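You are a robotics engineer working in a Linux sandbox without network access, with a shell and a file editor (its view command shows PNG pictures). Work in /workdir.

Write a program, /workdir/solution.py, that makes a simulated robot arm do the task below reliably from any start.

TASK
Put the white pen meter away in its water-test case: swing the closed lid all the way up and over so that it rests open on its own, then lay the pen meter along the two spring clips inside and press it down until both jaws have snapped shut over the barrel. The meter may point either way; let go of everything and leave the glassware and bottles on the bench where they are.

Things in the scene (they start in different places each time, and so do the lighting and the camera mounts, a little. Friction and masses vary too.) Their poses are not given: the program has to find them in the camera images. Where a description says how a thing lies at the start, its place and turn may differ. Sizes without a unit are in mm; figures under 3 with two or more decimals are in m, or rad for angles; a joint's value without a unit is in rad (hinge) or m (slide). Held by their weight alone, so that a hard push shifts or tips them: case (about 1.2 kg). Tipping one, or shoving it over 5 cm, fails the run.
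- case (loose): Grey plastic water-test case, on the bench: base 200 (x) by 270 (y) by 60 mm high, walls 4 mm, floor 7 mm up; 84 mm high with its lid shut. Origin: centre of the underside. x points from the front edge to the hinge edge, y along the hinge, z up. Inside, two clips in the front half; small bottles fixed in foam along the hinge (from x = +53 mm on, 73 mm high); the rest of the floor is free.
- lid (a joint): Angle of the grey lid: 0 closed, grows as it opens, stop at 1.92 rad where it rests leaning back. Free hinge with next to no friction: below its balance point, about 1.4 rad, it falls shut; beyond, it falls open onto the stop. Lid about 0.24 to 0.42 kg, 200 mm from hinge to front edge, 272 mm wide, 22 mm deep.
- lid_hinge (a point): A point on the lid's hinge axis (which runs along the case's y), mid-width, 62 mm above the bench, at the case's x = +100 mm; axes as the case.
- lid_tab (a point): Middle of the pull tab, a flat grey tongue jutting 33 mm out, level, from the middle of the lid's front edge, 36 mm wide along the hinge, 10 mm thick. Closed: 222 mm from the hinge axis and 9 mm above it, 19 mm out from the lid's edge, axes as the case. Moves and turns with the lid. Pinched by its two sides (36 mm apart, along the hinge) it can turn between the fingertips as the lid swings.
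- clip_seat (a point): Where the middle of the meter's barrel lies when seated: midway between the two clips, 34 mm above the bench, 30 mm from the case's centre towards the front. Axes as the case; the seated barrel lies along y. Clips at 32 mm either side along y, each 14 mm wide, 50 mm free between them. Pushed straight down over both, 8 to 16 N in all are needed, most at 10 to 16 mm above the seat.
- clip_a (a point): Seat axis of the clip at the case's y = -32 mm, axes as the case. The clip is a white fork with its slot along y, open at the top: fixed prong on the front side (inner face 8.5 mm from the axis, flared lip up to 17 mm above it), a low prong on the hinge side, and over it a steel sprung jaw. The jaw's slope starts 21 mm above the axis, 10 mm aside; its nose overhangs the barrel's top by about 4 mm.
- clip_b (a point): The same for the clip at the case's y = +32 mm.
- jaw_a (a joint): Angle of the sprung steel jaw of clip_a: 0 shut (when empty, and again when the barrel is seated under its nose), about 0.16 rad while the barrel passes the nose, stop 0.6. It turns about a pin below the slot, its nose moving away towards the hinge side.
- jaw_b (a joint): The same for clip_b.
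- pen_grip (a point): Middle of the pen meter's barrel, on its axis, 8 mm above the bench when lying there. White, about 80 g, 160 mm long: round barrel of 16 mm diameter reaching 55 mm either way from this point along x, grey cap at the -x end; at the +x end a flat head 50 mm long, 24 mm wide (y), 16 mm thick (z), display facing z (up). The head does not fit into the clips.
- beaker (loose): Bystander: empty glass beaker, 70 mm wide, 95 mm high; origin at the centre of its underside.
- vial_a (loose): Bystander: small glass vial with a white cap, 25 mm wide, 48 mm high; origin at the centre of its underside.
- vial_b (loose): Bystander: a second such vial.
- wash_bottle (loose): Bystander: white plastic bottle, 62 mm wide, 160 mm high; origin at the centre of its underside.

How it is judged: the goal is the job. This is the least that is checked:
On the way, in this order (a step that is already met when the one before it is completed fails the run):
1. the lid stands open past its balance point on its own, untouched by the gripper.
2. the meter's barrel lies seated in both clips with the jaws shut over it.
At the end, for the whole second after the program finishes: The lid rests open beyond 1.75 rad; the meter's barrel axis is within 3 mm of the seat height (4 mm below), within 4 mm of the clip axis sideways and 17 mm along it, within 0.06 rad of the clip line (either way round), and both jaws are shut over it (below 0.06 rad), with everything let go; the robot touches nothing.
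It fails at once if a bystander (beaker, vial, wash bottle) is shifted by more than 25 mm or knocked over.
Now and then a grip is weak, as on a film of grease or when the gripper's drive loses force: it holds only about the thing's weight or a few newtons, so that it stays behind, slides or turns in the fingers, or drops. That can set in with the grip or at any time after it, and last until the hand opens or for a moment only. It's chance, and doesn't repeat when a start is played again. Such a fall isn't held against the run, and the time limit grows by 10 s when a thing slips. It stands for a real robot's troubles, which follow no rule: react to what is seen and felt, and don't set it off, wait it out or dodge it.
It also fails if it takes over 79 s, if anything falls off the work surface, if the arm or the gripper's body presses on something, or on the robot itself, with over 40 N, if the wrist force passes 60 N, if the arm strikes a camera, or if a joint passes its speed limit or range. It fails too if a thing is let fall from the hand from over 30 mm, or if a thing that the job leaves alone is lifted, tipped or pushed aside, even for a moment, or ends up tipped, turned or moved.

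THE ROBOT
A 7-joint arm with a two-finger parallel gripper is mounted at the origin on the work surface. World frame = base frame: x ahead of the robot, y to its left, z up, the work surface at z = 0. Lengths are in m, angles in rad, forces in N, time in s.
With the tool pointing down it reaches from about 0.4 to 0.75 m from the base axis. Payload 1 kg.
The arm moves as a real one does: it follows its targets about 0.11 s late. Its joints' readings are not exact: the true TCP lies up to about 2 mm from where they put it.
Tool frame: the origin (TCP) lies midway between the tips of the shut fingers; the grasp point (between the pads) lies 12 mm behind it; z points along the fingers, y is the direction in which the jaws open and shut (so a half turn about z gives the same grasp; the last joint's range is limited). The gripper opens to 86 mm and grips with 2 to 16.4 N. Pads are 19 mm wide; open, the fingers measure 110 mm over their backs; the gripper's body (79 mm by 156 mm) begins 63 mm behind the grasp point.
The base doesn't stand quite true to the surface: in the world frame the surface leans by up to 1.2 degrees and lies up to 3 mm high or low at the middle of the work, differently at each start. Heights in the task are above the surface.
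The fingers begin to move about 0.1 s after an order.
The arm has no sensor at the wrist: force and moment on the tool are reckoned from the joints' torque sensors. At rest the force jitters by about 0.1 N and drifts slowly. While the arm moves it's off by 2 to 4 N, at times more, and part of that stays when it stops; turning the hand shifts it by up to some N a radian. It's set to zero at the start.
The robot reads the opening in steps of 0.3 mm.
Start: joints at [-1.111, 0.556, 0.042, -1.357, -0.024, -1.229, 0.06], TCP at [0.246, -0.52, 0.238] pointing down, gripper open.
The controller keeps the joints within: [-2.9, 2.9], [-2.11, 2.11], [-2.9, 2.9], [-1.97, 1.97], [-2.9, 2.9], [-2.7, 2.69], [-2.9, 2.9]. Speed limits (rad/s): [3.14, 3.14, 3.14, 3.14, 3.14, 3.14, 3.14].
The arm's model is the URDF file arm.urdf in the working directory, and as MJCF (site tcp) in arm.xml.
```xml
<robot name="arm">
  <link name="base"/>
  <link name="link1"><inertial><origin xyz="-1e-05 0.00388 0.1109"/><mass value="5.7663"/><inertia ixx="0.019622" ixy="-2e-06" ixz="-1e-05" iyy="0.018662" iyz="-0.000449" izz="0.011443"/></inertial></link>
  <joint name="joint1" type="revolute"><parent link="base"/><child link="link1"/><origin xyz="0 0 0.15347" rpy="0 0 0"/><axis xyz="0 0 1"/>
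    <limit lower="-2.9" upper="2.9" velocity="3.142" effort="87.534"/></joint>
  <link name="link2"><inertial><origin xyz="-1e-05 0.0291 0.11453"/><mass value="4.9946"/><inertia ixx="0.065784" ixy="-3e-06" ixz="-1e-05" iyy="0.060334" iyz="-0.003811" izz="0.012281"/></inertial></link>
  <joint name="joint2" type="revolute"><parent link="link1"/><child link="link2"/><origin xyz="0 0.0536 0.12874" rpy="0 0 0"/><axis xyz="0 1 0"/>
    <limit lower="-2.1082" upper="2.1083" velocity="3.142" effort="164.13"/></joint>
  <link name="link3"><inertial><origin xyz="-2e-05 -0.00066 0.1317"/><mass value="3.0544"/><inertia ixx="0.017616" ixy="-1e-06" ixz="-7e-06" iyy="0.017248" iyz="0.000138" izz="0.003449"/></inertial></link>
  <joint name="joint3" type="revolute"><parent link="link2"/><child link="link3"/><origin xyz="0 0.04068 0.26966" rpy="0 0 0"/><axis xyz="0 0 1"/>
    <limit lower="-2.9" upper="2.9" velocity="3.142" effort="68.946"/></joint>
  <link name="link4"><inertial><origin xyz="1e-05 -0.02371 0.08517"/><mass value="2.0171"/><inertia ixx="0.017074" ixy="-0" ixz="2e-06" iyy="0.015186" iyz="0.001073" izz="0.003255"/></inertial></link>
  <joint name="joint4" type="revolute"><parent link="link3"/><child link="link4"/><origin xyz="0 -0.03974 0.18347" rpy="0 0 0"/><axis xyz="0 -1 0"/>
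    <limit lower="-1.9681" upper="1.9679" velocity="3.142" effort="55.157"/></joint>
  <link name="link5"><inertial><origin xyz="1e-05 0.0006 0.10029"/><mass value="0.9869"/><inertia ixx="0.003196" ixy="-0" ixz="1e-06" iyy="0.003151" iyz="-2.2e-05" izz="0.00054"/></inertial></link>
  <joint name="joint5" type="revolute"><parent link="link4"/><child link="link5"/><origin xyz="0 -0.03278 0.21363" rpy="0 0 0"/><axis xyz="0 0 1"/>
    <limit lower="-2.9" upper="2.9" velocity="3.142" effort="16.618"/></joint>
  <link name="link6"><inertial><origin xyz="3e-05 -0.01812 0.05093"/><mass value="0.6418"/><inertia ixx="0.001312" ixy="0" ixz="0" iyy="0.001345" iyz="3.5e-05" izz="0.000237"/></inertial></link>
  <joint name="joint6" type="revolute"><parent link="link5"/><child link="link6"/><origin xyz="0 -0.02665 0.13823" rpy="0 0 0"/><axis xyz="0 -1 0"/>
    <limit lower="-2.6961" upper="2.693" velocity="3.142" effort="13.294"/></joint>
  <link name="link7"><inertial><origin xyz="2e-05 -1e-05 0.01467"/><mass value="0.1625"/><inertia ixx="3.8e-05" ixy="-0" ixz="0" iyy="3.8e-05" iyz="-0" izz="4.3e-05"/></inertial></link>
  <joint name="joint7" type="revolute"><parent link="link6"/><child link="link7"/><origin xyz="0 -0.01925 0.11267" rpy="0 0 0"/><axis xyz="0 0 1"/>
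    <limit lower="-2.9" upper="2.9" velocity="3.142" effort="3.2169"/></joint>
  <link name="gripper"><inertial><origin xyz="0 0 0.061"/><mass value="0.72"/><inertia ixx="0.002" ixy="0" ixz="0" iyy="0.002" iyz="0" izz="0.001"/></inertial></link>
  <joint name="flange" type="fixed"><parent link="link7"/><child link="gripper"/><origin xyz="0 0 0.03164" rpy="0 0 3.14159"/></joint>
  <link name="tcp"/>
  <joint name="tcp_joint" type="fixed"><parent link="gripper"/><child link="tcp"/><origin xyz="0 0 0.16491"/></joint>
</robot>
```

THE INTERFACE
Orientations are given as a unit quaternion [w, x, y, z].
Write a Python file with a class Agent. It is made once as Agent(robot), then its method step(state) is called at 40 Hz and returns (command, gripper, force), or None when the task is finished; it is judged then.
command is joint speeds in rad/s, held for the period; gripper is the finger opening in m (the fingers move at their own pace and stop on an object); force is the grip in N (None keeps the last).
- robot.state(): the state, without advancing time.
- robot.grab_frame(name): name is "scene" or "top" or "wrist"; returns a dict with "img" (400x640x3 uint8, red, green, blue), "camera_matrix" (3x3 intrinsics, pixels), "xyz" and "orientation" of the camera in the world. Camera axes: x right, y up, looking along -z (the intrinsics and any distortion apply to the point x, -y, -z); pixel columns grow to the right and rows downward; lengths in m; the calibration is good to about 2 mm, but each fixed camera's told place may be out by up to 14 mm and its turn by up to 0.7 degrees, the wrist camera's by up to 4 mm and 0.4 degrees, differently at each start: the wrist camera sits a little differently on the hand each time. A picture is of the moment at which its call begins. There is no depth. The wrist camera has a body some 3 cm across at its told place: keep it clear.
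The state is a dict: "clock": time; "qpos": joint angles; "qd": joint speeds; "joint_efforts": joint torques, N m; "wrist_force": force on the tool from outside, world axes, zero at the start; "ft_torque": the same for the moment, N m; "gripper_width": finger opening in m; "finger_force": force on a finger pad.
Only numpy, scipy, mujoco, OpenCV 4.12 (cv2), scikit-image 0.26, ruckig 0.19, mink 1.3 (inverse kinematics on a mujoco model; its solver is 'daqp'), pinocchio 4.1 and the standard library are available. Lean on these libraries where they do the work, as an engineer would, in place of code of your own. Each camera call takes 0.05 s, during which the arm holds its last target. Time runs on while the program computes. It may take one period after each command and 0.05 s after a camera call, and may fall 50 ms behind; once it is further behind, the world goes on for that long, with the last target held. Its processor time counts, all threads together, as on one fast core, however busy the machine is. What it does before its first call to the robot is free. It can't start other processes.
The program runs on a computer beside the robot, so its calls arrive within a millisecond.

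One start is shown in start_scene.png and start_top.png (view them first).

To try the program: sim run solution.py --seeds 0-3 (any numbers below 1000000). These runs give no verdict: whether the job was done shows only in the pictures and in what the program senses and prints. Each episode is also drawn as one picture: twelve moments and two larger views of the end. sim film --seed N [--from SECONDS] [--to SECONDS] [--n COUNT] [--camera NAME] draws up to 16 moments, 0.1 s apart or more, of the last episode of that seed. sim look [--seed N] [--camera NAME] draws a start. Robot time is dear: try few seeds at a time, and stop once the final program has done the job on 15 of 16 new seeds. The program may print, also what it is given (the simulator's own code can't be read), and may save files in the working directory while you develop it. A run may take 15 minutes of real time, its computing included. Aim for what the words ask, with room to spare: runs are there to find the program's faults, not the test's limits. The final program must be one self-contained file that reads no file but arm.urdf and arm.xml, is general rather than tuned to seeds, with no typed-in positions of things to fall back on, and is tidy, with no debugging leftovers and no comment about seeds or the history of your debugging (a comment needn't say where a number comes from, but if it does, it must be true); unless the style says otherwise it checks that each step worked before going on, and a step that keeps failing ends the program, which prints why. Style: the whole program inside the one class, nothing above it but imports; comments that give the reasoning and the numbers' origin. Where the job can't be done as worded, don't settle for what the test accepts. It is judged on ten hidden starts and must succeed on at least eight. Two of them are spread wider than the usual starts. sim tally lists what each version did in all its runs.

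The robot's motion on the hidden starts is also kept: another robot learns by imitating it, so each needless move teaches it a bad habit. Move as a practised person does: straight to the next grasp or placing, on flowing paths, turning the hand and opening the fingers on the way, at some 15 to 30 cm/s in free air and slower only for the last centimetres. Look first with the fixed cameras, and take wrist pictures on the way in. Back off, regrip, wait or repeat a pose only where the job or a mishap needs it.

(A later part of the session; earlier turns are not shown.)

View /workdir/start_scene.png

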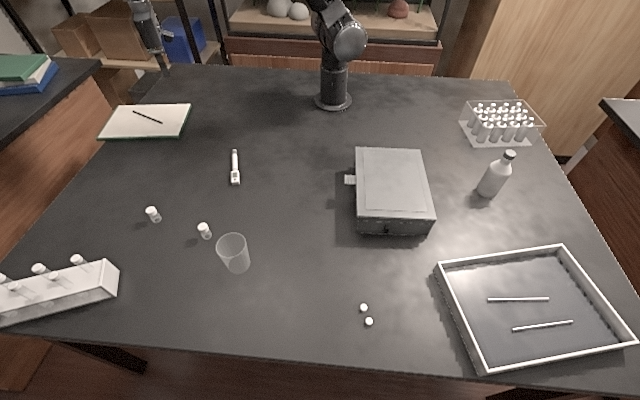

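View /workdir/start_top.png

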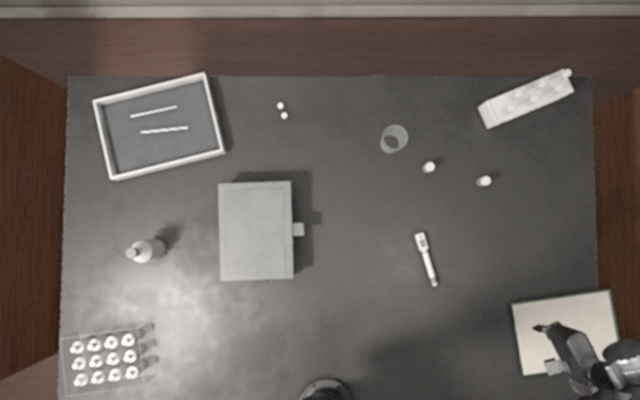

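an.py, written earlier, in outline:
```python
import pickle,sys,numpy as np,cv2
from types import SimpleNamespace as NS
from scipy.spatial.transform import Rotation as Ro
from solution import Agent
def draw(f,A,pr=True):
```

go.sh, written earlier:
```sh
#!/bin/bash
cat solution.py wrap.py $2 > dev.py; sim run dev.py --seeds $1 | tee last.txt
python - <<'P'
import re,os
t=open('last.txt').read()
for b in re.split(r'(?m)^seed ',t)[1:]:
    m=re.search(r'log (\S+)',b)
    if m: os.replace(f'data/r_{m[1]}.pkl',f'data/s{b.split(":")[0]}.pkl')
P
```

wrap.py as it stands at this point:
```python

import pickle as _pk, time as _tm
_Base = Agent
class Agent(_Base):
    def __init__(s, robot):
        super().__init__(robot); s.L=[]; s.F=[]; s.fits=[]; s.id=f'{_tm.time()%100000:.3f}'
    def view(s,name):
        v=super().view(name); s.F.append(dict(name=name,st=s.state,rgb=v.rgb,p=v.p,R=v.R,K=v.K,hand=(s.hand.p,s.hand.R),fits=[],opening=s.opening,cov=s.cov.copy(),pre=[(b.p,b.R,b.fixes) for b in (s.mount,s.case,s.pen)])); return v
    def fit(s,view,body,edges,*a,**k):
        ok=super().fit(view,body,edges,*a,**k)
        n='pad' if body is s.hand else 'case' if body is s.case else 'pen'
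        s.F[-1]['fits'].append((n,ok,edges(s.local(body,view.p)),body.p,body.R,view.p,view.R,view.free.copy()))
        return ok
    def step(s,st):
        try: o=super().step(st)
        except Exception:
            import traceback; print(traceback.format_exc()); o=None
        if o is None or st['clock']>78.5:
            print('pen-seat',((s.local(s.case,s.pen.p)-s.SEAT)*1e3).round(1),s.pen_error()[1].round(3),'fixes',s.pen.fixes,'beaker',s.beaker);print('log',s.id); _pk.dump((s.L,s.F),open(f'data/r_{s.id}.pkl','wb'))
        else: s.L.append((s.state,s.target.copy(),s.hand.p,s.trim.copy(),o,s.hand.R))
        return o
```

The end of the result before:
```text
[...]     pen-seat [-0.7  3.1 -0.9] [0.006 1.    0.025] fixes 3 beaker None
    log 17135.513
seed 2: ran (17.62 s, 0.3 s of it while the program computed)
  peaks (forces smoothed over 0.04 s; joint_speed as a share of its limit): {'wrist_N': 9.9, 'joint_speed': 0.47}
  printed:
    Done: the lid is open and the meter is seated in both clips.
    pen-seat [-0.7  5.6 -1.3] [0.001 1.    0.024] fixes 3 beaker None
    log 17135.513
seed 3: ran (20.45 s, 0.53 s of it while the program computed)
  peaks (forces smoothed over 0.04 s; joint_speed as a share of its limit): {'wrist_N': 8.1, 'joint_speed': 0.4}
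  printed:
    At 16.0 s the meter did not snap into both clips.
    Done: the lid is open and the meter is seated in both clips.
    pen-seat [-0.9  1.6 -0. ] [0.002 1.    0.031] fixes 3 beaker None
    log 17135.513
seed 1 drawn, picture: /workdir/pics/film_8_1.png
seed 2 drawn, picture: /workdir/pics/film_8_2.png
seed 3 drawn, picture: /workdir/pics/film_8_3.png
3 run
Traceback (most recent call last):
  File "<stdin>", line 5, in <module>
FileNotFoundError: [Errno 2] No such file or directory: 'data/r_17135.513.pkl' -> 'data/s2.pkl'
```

```bash
cd /workdir; sed -i "s/s.id=f'{_tm.time()%100000:.3f}'/s.id=__import__('os').urandom(4).hex()/" wrap.py; python an.py 1 f 0 99 6 | cut -c1-200; python an.py 1 l 13.4 20 3
```

View /workdir/pics/film_8_1.png

View /workdir/pics/film_8_3.png

```text
0 0.00 top z229 m[0. 0. 0.]
1 0.05 scene z230 m[0. 0. 0.]
2 0.40 wrist z229 m[0. 0. 0.] | pad ok 18/18 | pen ok 19/26,4/6,6/6 [ 433.5 -205.2    5.1] [13.8 -0.2 -0.1]
3 0.62 wrist z230 m[  84.1    4.5 -145. ] | pen ok 19/26,4/6,6/6 [ 434.1 -202.9    3.2] [13.4 -0.6 -0.2]
4 0.88 wrist z235 m[  84.3    4.4 -145. ] | pad ok 17/18 | pen ok 19/26,4/6,6/6 [ 435.3 -199.9    1.2] [13.1 -1.  -0.2]
5 1.12 wrist z229 m[  84.3    4.4 -145.2] | pad ok 16/18 | pen ok 21/25,2/2,6/6 [ 436.1 -196.4   -0.1] [12.8 -1.5 -0.2]
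6 1.38 wrist z225 m[  84.6    4.4 -145.1] | pad ok 17/18 | pen ok 15/15,0/0,6/6 [ 435.2 -194.9   -1. ] [12.9 -1.5 -0.2]
7 1.62 wrist z220 m[  84.8    4.1 -145. ] | pad ok 17/18 | pen ok 16/16,6/6,4/4 [ 433.7 -196.     1.7] [13.2 -1.2 -0.2]
8 1.88 wrist z215 m[  85.     4.  -144.8] | pad ok 16/18 | pen ok 23/24,6/6,6/6 [ 433.2 -196.7    3.1] [13.4 -1.  -0.2]
9 2.12 wrist z209 m[  85.2    4.1 -144.6] | pad ok 15/18 | pen ok 23/26,6/6,6/6 [ 432.9 -196.7    4.1] [13.6 -0.9 -0.2]
10 2.38 wrist z198 m[  85.4    4.1 -144.4] | pad ok 13/18 | pen ok 26/26,6/6,6/6 [ 432.9 -196.6    4.3] [13.7 -0.8 -0.1]
11 2.62 wrist z184 m[  85.4    4.2 -144.4] | pad ok 16/18 | case ok 10/10,13/13 [635.9 107.6   0. ] [66.7 -0.2 -0. ] | pen ok 26/26,6/6,6/6 [ 432.9 -196.5    4. ] [13.7 -0.7 -0.2]
12 2.88 wrist z163 m[  85.4    4.1 -144.4] | pad ok 15/18 | case ok 11/11,13/13 [635.3 107.8  -0.8] [66.8 -0.2 -0. ] | pen ok 19/19,0/0,6/6 [ 432.7 -196.6    3.8] [13.8 -0.7 -0.1]
13 3.12 wrist z128 m[  85.2    3.8 -144.6] | pad ok 17/18 | case ok 14/14,14/14 [634.1 107.8  -1.1] [67.  -0.4  0. ]
14 3.38 wrist z84 m[  84.7    3.7 -144.9] | pad ok 16/18 | case ok 10/10,14/14 [633.5 107.2  -1.4] [67.1 -0.4 -0. ]
15 3.62 wrist z69 m[  84.4    3.6 -145. ] | pad ok 16/18 | case ok 8/8,14/14 [633.4 107.3  -1.3] [67.1 -0.4 -0.1]
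16 7.65 wrist z263 m[  84.4    3.6 -145. ] | pad ok 16/18
17 7.90 wrist z262 m[  84.4    3.6 -145. ] | pad ok 18/18
18 8.15 wrist z264 m[  84.5    3.6 -145. ] | pad ok 18/18
19 8.40 wrist z261 m[  84.5    3.6 -145. ] | pad ok 17/18 | case ok 12/12,24/24 [628.6 106.4  -0.8] [67.3 -0.3 -0.1]
20 8.65 wrist z254 m[  84.5    3.6 -145. ] | pad ok 17/18 | case ok 14/14,24/24 [628.6 106.3  -0.2] [67.3 -0.3 -0.1]
21 8.90 wrist z247 m[  84.5    3.6 -145. ] | pad ok 14/18 | case ok 14/14,22/24 [628.5 105.9  -0. ] [67.4 -0.3 -0.1]
22 9.15 wrist z238 m[  84.5    3.6 -145.1] | pad ok 15/18 | pen ok 25/26,6/6,6/6 [ 433.2 -199.4    4.5] [14.  -0.6  0. ] | case ok 12/12,23/24 [628.7 105.8   0.2] [67.4 -0.3 -0.1]
23 9.40 wrist z227 m[  84.4    3.8 -145.1] | pad ok 17/18 | pen ok 26/26,6/6,4/6 [ 433.3 -199.6    4.6] [14.  -0.6  0.2] | case ok 9/10,22/24 [628.7 105.6   0.2] [67.4 -0.3 -0.1]
24 9.65 wrist z210 m[  84.3    3.9 -145.1] | pad ok 14/18 | pen ok 26/26,6/6,4/6 [ 433.1 -199.8    4.8] [14.1 -0.6  0.3] | case ok 9/10,22/24 [628.6 105.5   0.2] [67.4 -0.3 -0.1]
25 9.90 wrist z183 m[  84.3    3.8 -145.2] | pen ok 26/26,6/6,4/6 [ 432.7 -199.8    4.9] [14.1 -0.5  0.4] | case ok 8/8,13/16 [628.3 105.   -0.1] [67.4 -0.4 -0.1]
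26 10.15 wrist z143 m[  84.3    3.8 -145.2] | pad ok 14/18 | pen ok 24/24,6/6,4/6 [ 432.6 -199.7    5. ] [14.1 -0.5  0.6]
27 10.40 wrist z83 m[  84.3    3.8 -145.2] | pad ok 18/18 | pen ok 26/26,6/6,4/6 [ 432.8 -199.5    4.9] [14.  -0.5  0.5]
28 10.65 wrist z29 m[  84.3    3.8 -145.2] | pad ok 13/18 | pen ok 26/26,6/6,4/6 [ 433.  -199.3    4.5] [14.  -0.5  0.4]
29 10.90 wrist z11 m[  84.2    3.9 -145.2] | pad ok 16/18 | pen ok 26/26,6/6,4/6 [ 433.  -199.2    4.6] [13.9 -0.5  0.2]
30 12.00 wrist z0 m[  84.2    3.9 -145.2] | pen ok 14/14,6/6,4/6 [ 433.1 -199.8    5.1] [14.  -0.2 -0.1]
31 12.25 wrist z27 m[  84.1    4.  -145.1] | pen ok 14/14,6/6,4/6 [ 432.6 -199.4   31.9] [14.  -0.2 -0. ]
32 12.50 wrist z90 m[  84.1    4.  -145.1] | pen ok 14/14,6/6,4/6 [ 435.9 -193.6   94.4] [12.8 -0.3 -0.1]
33 12.75 wrist z140 m[  84.1    4.1 -145.1] | pen ok 14/14,6/6,4/6 [ 458.9 -156.7  144.2] [ 8.  -0.3 -0. ]
34 13.00 wrist z160 m[  84.1    4.1 -145.1] | pen ok 14/14,6/6,4/6 [ 494.6 -101.7  165.1] [ 1.1 -0.5  0.2] | case ok 9/9,16/22 [630.7 106.5   0.9] [67.3 -0.4 -0.1]
35 13.25 wrist z162 m[  84.1    4.2 -145.1] | pen ok 14/14,4/6,4/6 [531.6 -44.3 166.4] [-6.4 -0.3  0.4] | case ok 11/12,21/24 [630.7 107.    0.7] [67.2 -0.5 -0.1]
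36 13.50 wrist z155 m[  84.1    4.2 -145.1] | pen ok 12/14,4/6,4/6 [569.1  10.  159.2] [-13.8  -0.5   0.3] | case ok 10/12,20/22 [630.6 107.4   0.5] [67.1 -0.5 -0.1]
37 13.75 wrist z131 m[  84.1    4.2 -145.1] | pen ok 11/14,4/6,4/6 [603.6  59.7 135.7] [-20.6  -0.7   0.3] | case ok 6/7,16/16 [630.2 107.6   0.2] [67.  -0.5 -0.1]
38 14.00 wrist z82 m[  84.1    4.2 -145.1] | pen ok 11/14,4/6,4/6 [616.1  82.5  86.2] [-23.2  -0.2   0.4] | case ok 9/9,24/24 [629.6 107.    0. ] [66.9 -0.6 -0.1]
39 15.65 wrist z30 m[  84.2    4.2 -145. ] | pad ok 9/18 | pen ok 13/26,6/6,6/6 [612.   80.4  32.4] [-23.2   1.1   0. ] | case ok 11/11,23/23 [629.4 106.9  -0. ] [66.9 -0.6 -0. ]
40 15.90 wrist z56 m[  84.2    4.  -145.1] | pad ok 12/18 | pen ok 12/26,4/6,6/6 [612.1  80.4  32.5] [-23.1   1.3   0. ] | case ok 11/11,28/28 [629.5 106.9   0.1] [66.9 -0.6  0. ]
41 16.27 wrist z109 m[  84.3    4.  -145.1] | pad ok 16/18 | pen ok 15/26,6/6,6/6 [612.1  80.5  32.4] [-23.1   1.5  -0. ] | case ok 11/12,32/32 [629.4 106.8   0.1] [66.9 -0.6  0.1]
13.40 [565.1 -12.7 158.3] err [ 5.7  3.5 -1.1] F [-2.4 -1.1  0.2] w 15.6 ff 16.4
13.47 [577.8   0.9 155.8] err [-1.1 -1.  -0.2] F [-0.2 -0.6  0.3] w 15.6 ff 16.4
13.60 [596.6  31.4 147.1] err [ 1.2  0.1 -0.8] F [ 3.   3.1 -1.2] w 15.6 ff 16.4
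13.68 [604.1  42.5 141.3] err [ 2.5  2.5 -1.9] F [0.  0.1 0.7] w 15.6 ff 16.4
13.75 [615.8  55.2 131. ] err [-2.1  0.6  0.2] F [ 1.3 -0.2  0.2] w 15.6 ff 16.4
13.88 [623.6  76.2 104. ] err [ 2.6 -1.3 -7.6] F [ 0.2  2.2 -0.8] w 15.6 ff 16.4
13.95 [626.   78.3  90.1] err [ 0.6 -2.8  1.8] F [ 0.3  1.3 -0.2] w 15.6 ff 16.4
14.07 [627.   76.8  71.3] err [-0.2 -0.6  4.7] F [-0.  -0.3 -1. ] w 15.6 ff 16.4
14.15 [626.5  79.4  65.6] err [ 0.  -3.3  3.7] F [ 0.8  0.8 -0.1] w 15.6 ff 16.4
14.22 [627.1  79.6  62.6] err [-0.7 -3.6  4.5] F [1.  1.2 0.2] w 15.6 ff 11.2
14.30 [626.6  76.9  59.6] err [-0.4 -1.   3.7] F [0.4 1.1 0.2] w 15.4 ff 16.4
14.38 [626.1  74.7  56.6] err [-0.  1.  3.] F [0.7 0.1 0. ] w 15.4 ff 16.4
14.45 [625.8  74.3  54.7] err [0.2 1.4 2.3] F [0.2 0.6 0.2] w 15.4 ff 16.4
14.53 [626.1  74.   53.3] err [-0.1  1.7  1.1] F [ 0.1 -0.3  1.3] w 15.4 ff 16.4
14.60 [626.2  73.   51.2] err [-0.2  2.6  0.5] F [ 0.1 -0.4  2.3] w 15.4 ff 16.4
14.68 [626.1  72.6  48.9] err [-0.1  3.1  0.2] F [ 0.  -1.6  2.6] w 15.4 ff 16.4
14.75 [626.2  72.9  46.3] err [-0.2  2.8  0.1] F [ 0.  -1.3  2.7] w 15.4 ff 16.4
14.82 [626.7  73.3  44.2] err [-0.7  2.3 -0.3] F [-0.8 -2.1  4.8] w 15.4 ff 16.4
14.90 [626.9  73.4  41.8] err [-0.9  2.3 -0.5] F [-0.3 -2.2  4.1] w 15.4 ff 16.5
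14.97 [626.2  73.9  37.8] err [-0.2  1.8  0.8] F [ 0.4 -2.1  1.7] w 15.4 ff 16.4
15.05 [626.2  74.6  36. ] err [-0.2  1.   0. ] F [-1.7 -1.2  8. ] w 15.4 ff 16.4
15.12 [626.7  74.9  34.6] err [-0.8  0.7 -1.2] F [-3.3 -0.9 10.8] w 15.4 ff 16.5
15.20 [626.4  75.2  32. ] err [-0.4  0.5 -0.8] F [-2.7 -1.1  5.4] w 15.4 ff 16.4
15.28 [626.3  75.6  31.4] err [-0.4  0.1 -1.4] F [-1.7 -1.5  5.3] w 15.4 ff 16.4
15.35 [626.3  75.5  31.4] err [-0.4  0.2 -0.4] F [-2.1 -0.4  6.6] w 15.4 ff 16.4
15.43 [626.5  75.9  31.1] err [-0.5 -0.2 -0.1] F [-0.4 -0.3  2.5] w 16.7 ff 0.3
15.50 [625.8  78.1  29.7] err [ 0.2 -2.4  1.4] F [-0.9  1.4  1.4] w 26.8 ff 0.0
15.57 [626.3  78.7  30.5] err [-0.3 -3.   0.5] F [-0.8  1.5  2.3] w 36.8 ff 0.0
15.65 [625.6  77.7  30.1] err [ 0.4 -2.   1.3] F [-0.7  1.   1.4] w 39.2 ff 0.0
15.78 [622.7  77.9  34.3] err [ 3.3 -2.2  9.1] F [-0.   0.9 -0.3] w 40.0 ff 0.0
15.85 [622.1  77.4  44.9] err [ 3.9 -1.7  2.1] F [-1.3  1.4 -0.1] w 40.0 ff 0.0
15.97 [628.1  76.5  74.7] err [-2.2 -0.8 -5.5] F [0.  0.3 2.4] w 40.0 ff 0.0
16.05 [629.7  76.   88.3] err [-3.7 -0.4  0.1] F [0.2 0.4 1.9] w 40.0 ff 0.0
16.12 [627.8  75.7  98.9] err [-1.8  0.  -4.4] F [-0.7  0.4  1. ] w 40.0 ff 0.0
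16.20 [628.3  76.  107.1] err [-2.4 -0.3 -5. ] F [1.4 0.3 2. ] w 40.0 ff 0.0
```

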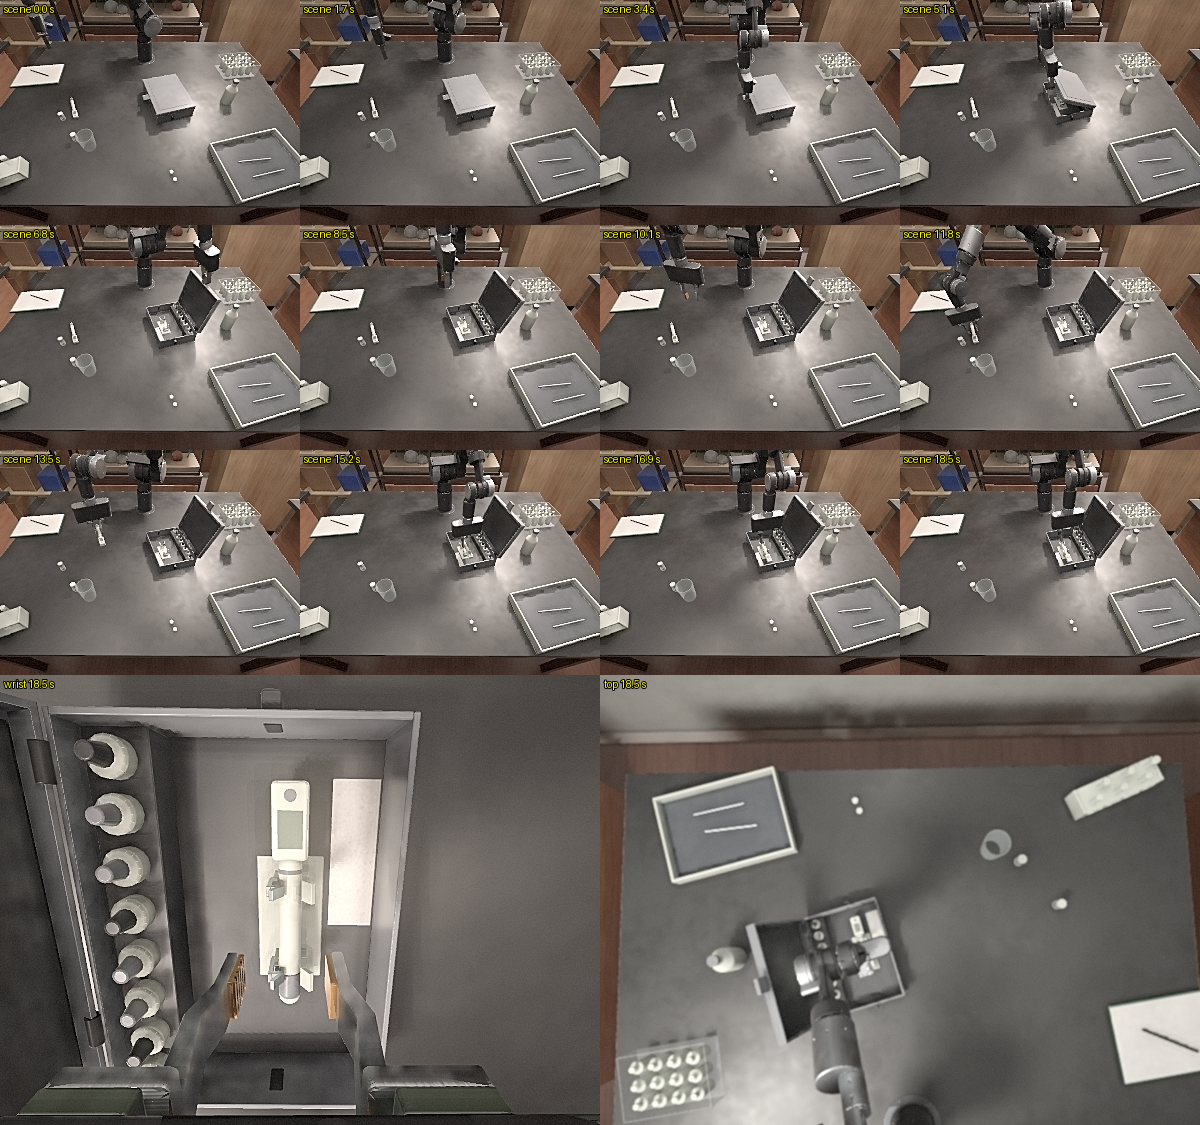

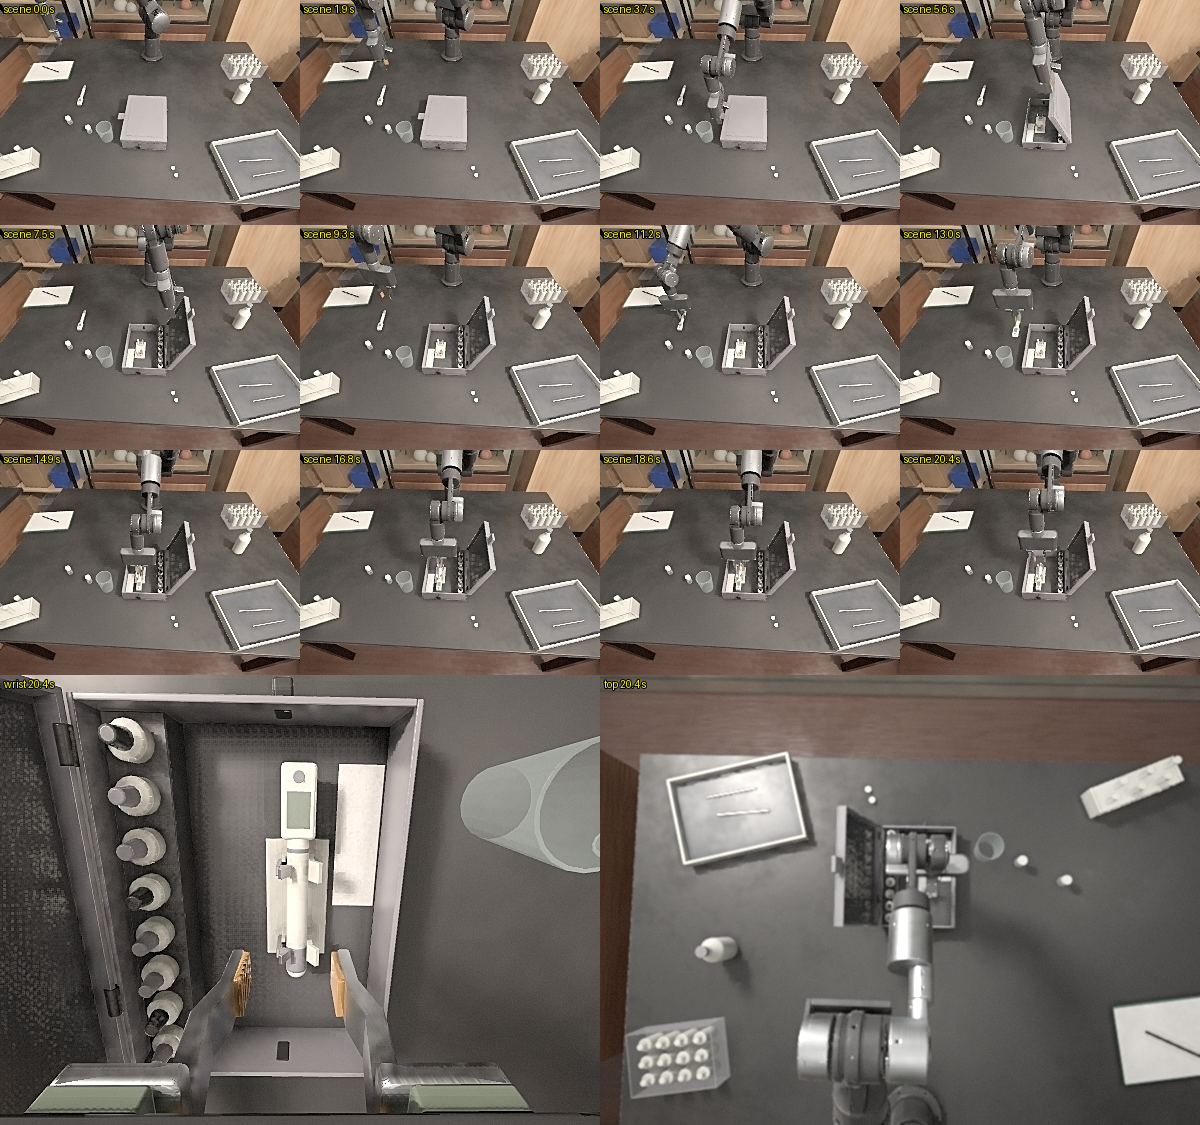

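```bash
cd /workdir; mv data/s1.pkl data/s2.pkl; ./go.sh 1,3 | grep -v drawn
cat > pl.py <<'E'
from an import *
import mujoco
m=mujoco.MjModel.from_xml_path('arm.xml');d=mujoco.MjData(m);out=[]
for s in sys.argv[1:]:
    L,F=pickle.load(open(f'data/s{s}.pkl','rb'));t=np.array([l[0]['clock'] for l in L]);v=[]
    for l in L:
        d.qpos[:]=l[0]['qpos'];mujoco.mj_forward(m,d);J=np.zeros((3,7));mujoco.mj_jacSite(m,d,J,None,0);v.append(np.linalg.norm(J@l[0]['qd']))
    a=np.full((330,1800,3),255,np.uint8);k=1790/t[-1]
    for x in range(int(t[-1])+1):cv2.line(a,(int(x*k),0),(int(x*k),330),(220,)*3);cv2.putText(a,str(x),(int(x*k),325),0,.4,0)
    for y in range(5):cv2.line(a,(0,290-y*70),(1800,290-y*70),(220,)*3)
    for y,c in((np.array(v)*700,(0,0,0)),([l[2][2]*700 for l in L],(255,0,0)),([l[0]['wrist_force'][2]*7 for l in L],(0,0,255)),([l[0]['gripper_width']*2000 for l in L],(0,160,0)),([l[0]['finger_force']*7 for l in L],(200,0,200))):
        cv2.polylines(a,[np.c_[t*k,290-np.array(y)].astype(np.int32)],False,c,1,cv2.LINE_AA)
    cv2.putText(a,s,(5,20),0,.7,0,2);out.append(a)
cv2.imwrite('m2.png',np.vstack(out))
E
python pl.py 1 2 3; python an.py 1 l 4 7.3 3;python an.py 3 l 13.6 16 2;  python an.py 3 f 13.5 20 | cut -c1-330
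```

View /workdir/m2.png

View /workdir/m.png

```text
seed 1: ran (18.44 s, 0.34 s of it while the program computed)
  peaks (forces smoothed over 0.04 s; joint_speed as a share of its limit): {'wrist_N': 10.46, 'joint_speed': 0.53}
  printed:
    At 6.9 s the tab was lost.
    Done: the lid is open and the meter is seated in both clips.
    pen-seat [-0.4  3.8 -1. ] [0.005 1.    0.023] fixes 3 beaker None
    log 805c3230
seed 3: ran (17.42 s, 0.44 s of it while the program computed)
  peaks (forces smoothed over 0.04 s; joint_speed as a share of its limit): {'wrist_N': 8.09, 'joint_speed': 0.4}
  printed:
    Done: the lid is open and the meter is seated in both clips.
    pen-seat [-0.6  6.2 -0.5] [0.007 1.    0.026] fixes 3 beaker None
    log 1fa737d2
2 run
4.02 [490.6  14.2  56.8] err [1.3 0.2 1.5] F [-0.2  1.7 -1. ] w 59.9 ff 0.0
4.09 [490.2  14.5  56.9] err [ 1.7 -0.1  1.4] F [-0.5  1.8 -1.4] w 58.6 ff 0.0
4.17 [490.4  14.6  57. ] err [ 1.5 -0.2  1.3] F [-0.2  1.7 -1.2] w 48.8 ff 0.0
4.24 [491.3  14.8  57.1] err [ 0.6 -0.5  1.2] F [ 3.4  2.3 -4.2] w 36.0 ff 4.3
4.32 [491.4  14.8  57.4] err [ 0.5 -0.5  0.9] F [-1.   1.5 -2.7] w 35.8 ff 12.0
4.39 [491.4  14.9  57.6] err [ 0.5 -0.5  0.7] F [-1.8  1.6 -3.2] w 35.8 ff 12.0
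4.47 [491.7  15.   58.3] err [ 0.2 -0.6  0.4] F [-1.6  1.1 -4.3] w 35.8 ff 12.0
4.54 [491.9  15.2  62.2] err [ 0.  -0.7 -1.1] F [-1.4  0.4 -4.8] w 35.8 ff 12.0
4.62 [492.6  16.   69.8] err [-0.8 -1.  -2.4] F [-1.9  1.6 -3.8] w 35.8 ff 12.0
4.69 [492.9  17.1  81.1] err [-1.2 -1.1 -3. ] F [-1.5  2.  -3.9] w 35.8 ff 12.0
4.77 [492.8  19.2  94.6] err [-1.6 -1.1 -3. ] F [-1.3  2.4 -2.9] w 35.8 ff 12.0
4.84 [492.3  22.5 109.1] err [-1.7 -1.1 -3.1] F [-0.4  1.7 -2.5] w 35.8 ff 12.0
4.92 [491.2  27.  123.3] err [-1.6 -1.5 -3.2] F [-1.8  1.6 -3.9] w 35.8 ff 12.0
4.99 [490.1  31.4 137.2] err [-1.7 -1.  -3.3] F [-0.8  1.6 -4. ] w 35.8 ff 12.0
5.07 [488.7  35.6 150.9] err [-1.8  0.6 -3.5] F [-0.8  1.5 -4.2] w 35.8 ff 12.0
5.14 [487.   41.7 164.1] err [-1.9  1.2 -3.6] F [ 0.6  2.3 -3.1] w 35.8 ff 12.0
5.22 [484.9  49.4 176.7] err [-1.7  1.  -3.6] F [ 0.2  2.9 -4.2] w 36.0 ff 12.0
5.29 [482.5  57.6 188.7] err [-1.5  1.  -3.6] F [-0.5  1.5 -4.7] w 36.0 ff 12.0
5.37 [479.9  66.3 200.2] err [-1.3  1.2 -3.5] F [-0.5  1.5 -4.3] w 36.0 ff 12.0
5.44 [477.3  75.9 211. ] err [-1.3  1.3 -3.5] F [-0.7  0.5 -4.6] w 36.0 ff 12.0
5.52 [474.3  86.2 221.2] err [-1.1  1.4 -3.5] F [ 0.1  1.7 -5.3] w 36.0 ff 12.0
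5.59 [471.2  97.1 230.6] err [-1.   1.3 -3.4] F [-1.1  1.6 -5.8] w 36.0 ff 12.0
5.67 [467.9 108.8 239.4] err [-0.9  1.2 -3.5] F [-0.8  0.6 -6.3] w 36.0 ff 12.0
5.74 [464.3 121.7 247.3] err [-0.7  0.2 -3.5] F [-1.2  0.6 -5.5] w 36.0 ff 12.0
5.82 [460.8 135.1 254.4] err [-0.5 -0.6 -3.5] F [-1.2  0.3 -7.6] w 36.0 ff 12.0
5.89 [457.4 148.5 260.6] err [-0.7 -1.2 -3.4] F [-1.2  1.3 -8.2] w 36.0 ff 12.0
5.97 [453.9 162.1 265.9] err [-1.  -1.6 -3.3] F [-1.6  0.9 -8.5] w 36.0 ff 12.0
6.04 [450.2 175.8 270.3] err [-1.2 -1.7 -3.2] F [ 0.4  0.1 -9.1] w 36.0 ff 12.0
6.12 [446.3 189.3 273.4] err [-1.1 -1.4 -2.9] F [ -0.2  -0.  -10.7] w 36.0 ff 12.0
6.19 [442.3 202.8 275.4] err [-1.1 -1.  -2.1] F [ -0.7  -0.1 -11.5] w 36.0 ff 12.0
6.27 [437.9 216.1 276.4] err [-0.7 -0.1 -1.5] F [ -0.5  -0.3 -11.6] w 36.0 ff 12.0
6.34 [432.7 229.3 277.3] err [ 0.4  0.9 -1.7] F [ -1.2  -1.8 -12.2] w 36.0 ff 12.0
6.42 [428.7 242.9 277.7] err [ 0.4  1.5 -2.3] F [  0.1  -1.3 -11.5] w 36.0 ff 12.0
6.49 [424.5 256.4 277.7] err [ 0.5  2.1 -3.5] F [  1.8  -3.  -11. ] w 36.0 ff 12.0
6.57 [420.5 270.4 275.7] err [ 0.6  1.7 -3.6] F [  1.1  -0.8 -11.8] w 36.0 ff 12.0
6.64 [417.8 284.9 275. ] err [-0.1 -1.2 -5.4] F [ 1.1  0.3 -3.5] w 36.0 ff 12.0
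6.72 [415.6 295.  273.7] err [-0.1 -3.7 -6.1] F [-1.4 -0.3  0.2] w 36.0 ff 12.0
6.79 [413.7 301.5 272.3] err [ 0.4 -5.5 -6. ] F [-1.5  0.5  2.6] w 36.0 ff 12.0
6.87 [413.7 303.5 271.4] err [-0.3 -5.2 -5.9] F [-1.1  2.   0. ] w 37.4 ff 0.7
6.94 [416.6 300.  269.4] err [-3.2 -1.7 -3.9] F [ 1.9  0.2 -1.1] w 45.0 ff 0.0
7.02 [416.9 298.4 268.7] err [-3.4 -0.1 -3.1] F [ 1.7 -0.3 -0.9] w 47.4 ff 0.0
7.09 [415.5 299.1 268.4] err [-2.  -0.8 -2.5] F [ 1.1  0.1 -1.4] w 48.0 ff 0.0
7.17 [413.7 298.1 269.6] err [-0.2  0.1 -1.2] F [ 0.2  0.  -1.9] w 48.0 ff 0.0
7.24 [413.6 296.4 273.2] err [0.4 0.1 1.4] F [ 0.2  0.  -2.4] w 48.0 ff 0.0
13.60 [640.8 -48.  124.1] err [ 1.  -0.5 -2.2] F [ 0.9  0.7 -4.1] w 15.6 ff 16.4
13.65 [643.9 -39.4 116.5] err [ 3.1 -0.4 -5.4] F [-1.9  1.  -1. ] w 15.6 ff 16.4
13.70 [649.2 -33.6 107.3] err [-1.  -4.2  0.4] F [ 0.3  0.2 -0.3] w 15.6 ff 16.4
13.75 [650.5 -29.1  95.5] err [ 0.1 -4.8  2.2] F [-3.  -0.7 -1.4] w 15.6 ff 16.4
13.85 [652.2 -25.3  77.2] err [-0.5 -6.7  1.6] F [-0.4  0.3 -3.3] w 15.6 ff 16.4
13.90 [652.3 -27.   72.8] err [-0.6 -4.9  1. ] F [-2.4  0.5 -2.5] w 15.6 ff 16.4
13.95 [653.1 -29.4  69.5] err [-1.5 -2.4  3.2] F [-1.   0.1 -1.7] w 15.6 ff 16.4
14.00 [652.6 -30.9  66.2] err [-1.  -0.9  3.6] F [-1.2  0.  -1.8] w 15.6 ff 16.4
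14.05 [652.  -31.4  63.3] err [-0.4 -0.4  4. ] F [-2.2  0.5 -1.6] w 15.6 ff 16.4
14.10 [651.8 -31.7  60.4] err [-0.3  0.   3.3] F [-1.4  0.8 -2.1] w 15.6 ff 16.4
14.15 [651.  -32.   57.6] err [0.5 0.4 3.6] F [-2.1  0.8 -2.1] w 15.6 ff 16.4
14.20 [650.4 -32.6  55.3] err [1.1 0.9 3.4] F [-1.5  0.5 -2.1] w 15.6 ff 16.4
14.25 [650.3 -32.8  53.8] err [1.2 1.2 3. ] F [-1.6  0.3 -2.2] w 15.6 ff 16.4
14.30 [650.7 -32.7  52.8] err [0.8 1.1 2.3] F [-1.5  0.2 -2.2] w 15.6 ff 16.4
14.35 [651.  -32.3  51.6] err [0.5 0.7 1.7] F [-1.2  0.1 -2.2] w 15.6 ff 16.4
14.40 [651.1 -31.7  50.3] err [0.3 0.1 1.3] F [-1.3 -0.5 -2.1] w 15.6 ff 16.4
14.45 [651.1 -31.3  48.7] err [ 0.4 -0.4  1.1] F [-1.6 -0.5 -1.2] w 15.6 ff 16.4
14.50 [651.3 -32.   47.5] err [0.2 0.4 0.5] F [-2. -1. -1.] w 15.6 ff 16.4
14.55 [651.6 -32.7  46.2] err [-0.1  1.1  0.1] F [-2.4 -1.2 -0.8] w 15.6 ff 16.4
14.60 [651.6 -33.6  44.6] err [-0.1  2.  -0.1] F [-2.8 -2.2  0.1] w 15.6 ff 16.4
14.65 [651.7 -34.3  43.3] err [-0.2  2.6 -0.5] F [-3.4 -2.5  2.2] w 15.6 ff 16.4
14.70 [651.8 -34.3  42.3] err [-0.4  2.7 -1.2] F [-3.8 -1.8  3.8] w 15.6 ff 16.4
14.75 [652.2 -33.7  41.1] err [-0.7  2.1 -1.8] F [-4.3 -1.6  6.3] w 15.6 ff 16.4
14.80 [652.7 -33.   39.7] err [-1.2  1.3 -2.2] F [-3.7 -2.2  6. ] w 15.6 ff 16.4
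14.85 [653.  -32.4  37.8] err [-1.5  0.8 -2. ] F [-2.7 -2.4  5.3] w 15.6 ff 16.4
14.90 [653.  -32.3  35.2] err [-1.5  0.7 -1.2] F [-2.2 -2.6  0.5] w 15.6 ff 16.4
14.95 [652.3 -32.3  32.1] err [-0.8  0.7  0.2] F [-0.6 -2.6 -3.5] w 15.6 ff 16.4
15.00 [649.6 -31.6  29.1] err [ 1.9 -0.1  1.9] F [-2.9 -1.4 -3.7] w 15.6 ff 16.4
15.05 [648.8 -31.   28. ] err [ 2.7 -0.7  2.3] F [-3.7 -3.9 -2.8] w 15.6 ff 16.4
15.10 [649.6 -30.6  28.4] err [ 1.9 -1.   1.1] F [-2.9 -2.7 -3. ] w 15.6 ff 16.4
15.15 [650.6 -30.1  28.8] err [ 0.8 -1.5  0.7] F [-1.8 -1.3 -1.3] w 19.3 ff 0.0
15.20 [650.6 -29.   28.7] err [ 0.9 -2.6  0.8] F [-2.  -1.1 -1. ] w 26.8 ff 0.0
15.25 [650.3 -28.3  28.4] err [ 1.2 -3.4  1.2] F [-2.2 -0.8 -1. ] w 34.7 ff 0.0
15.30 [650.5 -28.4  28.5] err [ 1.  -3.2  1.1] F [-1.9 -0.7 -1.1] w 38.2 ff 0.0
15.35 [650.5 -29.3  28.8] err [ 0.9 -2.3  1.1] F [-1.9 -1.1 -0.9] w 39.2 ff 0.0
15.45 [648.2 -28.9  31.1] err [ 3.3 -2.7  5.1] F [-2.1 -1.8 -2.7] w 40.0 ff 0.0
15.50 [649.2 -28.1  36.1] err [ 2.3 -3.5  7.1] F [-0.9  0.  -3.8] w 40.0 ff 0.0
15.55 [650.4 -28.5  44.7] err [ 1.1 -3.2  0.9] F [-1.8 -0.7 -3.2] w 40.0 ff 0.0
15.60 [652.7 -29.6  56.1] err [-1.2 -2.  -2.3] F [-2.1  0.4 -1.4] w 40.0 ff 0.0
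15.70 [656.  -31.9  79.5] err [-4.5  0.3 -2.4] F [ 0.6 -1.  -0.9] w 40.0 ff 0.0
15.75 [656.1 -32.1  87.6] err [-4.6  0.5 -0.6] F [ 1.  -0.1 -1.4] w 40.0 ff 0.0
15.80 [654.2 -32.4  94.4] err [-2.7  0.8 -4.9] F [-0.7 -1.1 -0.6] w 40.0 ff 0.0
15.85 [653.7 -32.7 101. ] err [-2.3  1.1 -4.9] F [-1.1 -0.8 -1.2] w 40.0 ff 0.0
15.90 [653.8 -33.3 105.7] err [-2.3  1.6 -5.2] F [-1.7 -0.9 -0.1] w 40.0 ff 0.0
15.95 [653.  -33.7 107.3] err [-1.5  2.1 -4.1] F [-0.9 -0.8  0.4] w 40.0 ff 0.0
38 13.50 wrist z139 m[  81.1    3.7 -143.6] | pen ok 9/13,6/6,6/6 [614.5 -72.5 141.5] [ 0.9 -1.1  0.1] | case ok 7/9,11/11 [643.2  -1.9  -2.2] [90.3 -0.2 -1.3]
39 13.75 wrist z95 m[  81.1    3.7 -143.6] | pen ok 9/13,6/6,6/6 [637.1 -29.2  98.5] [ 0.7 -1.1  0.4] | case ok 9/9,22/22 [643.   -1.6  -2. ] [90.3 -0.2 -1.3]
40 15.35 wrist z29 m[  81.1    3.8 -143.6] | pad ok 15/18 | pen ok 12/26,6/6,6/6 [636.6 -31.9  31.6] [-0.1  0.   0.1] | case ok 10/11,23/23 [643.2  -1.3  -1.9] [90.3 -0.1 -1.2]
41 15.60 wrist z56 m[  81.     3.9 -143.7] | pad ok 18/18 | pen ok 13/26,6/6,6/6 [636.6 -31.9  31.5] [-0.   0.2  0.1] | case ok 11/11,28/28 [643.3  -1.2  -1.9] [90.3 -0.1 -1.2]
42 15.97 wrist z107 m[  81.     4.  -143.7] | pad ok 16/18 | pen ok 17/26,6/6,6/6 [636.6 -31.9  31.4] [-0.   0.3 -0.1] | case ok 12/12,32/32 [643.3  -1.2  -1.9] [90.3 -0.1 -1.2]
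```

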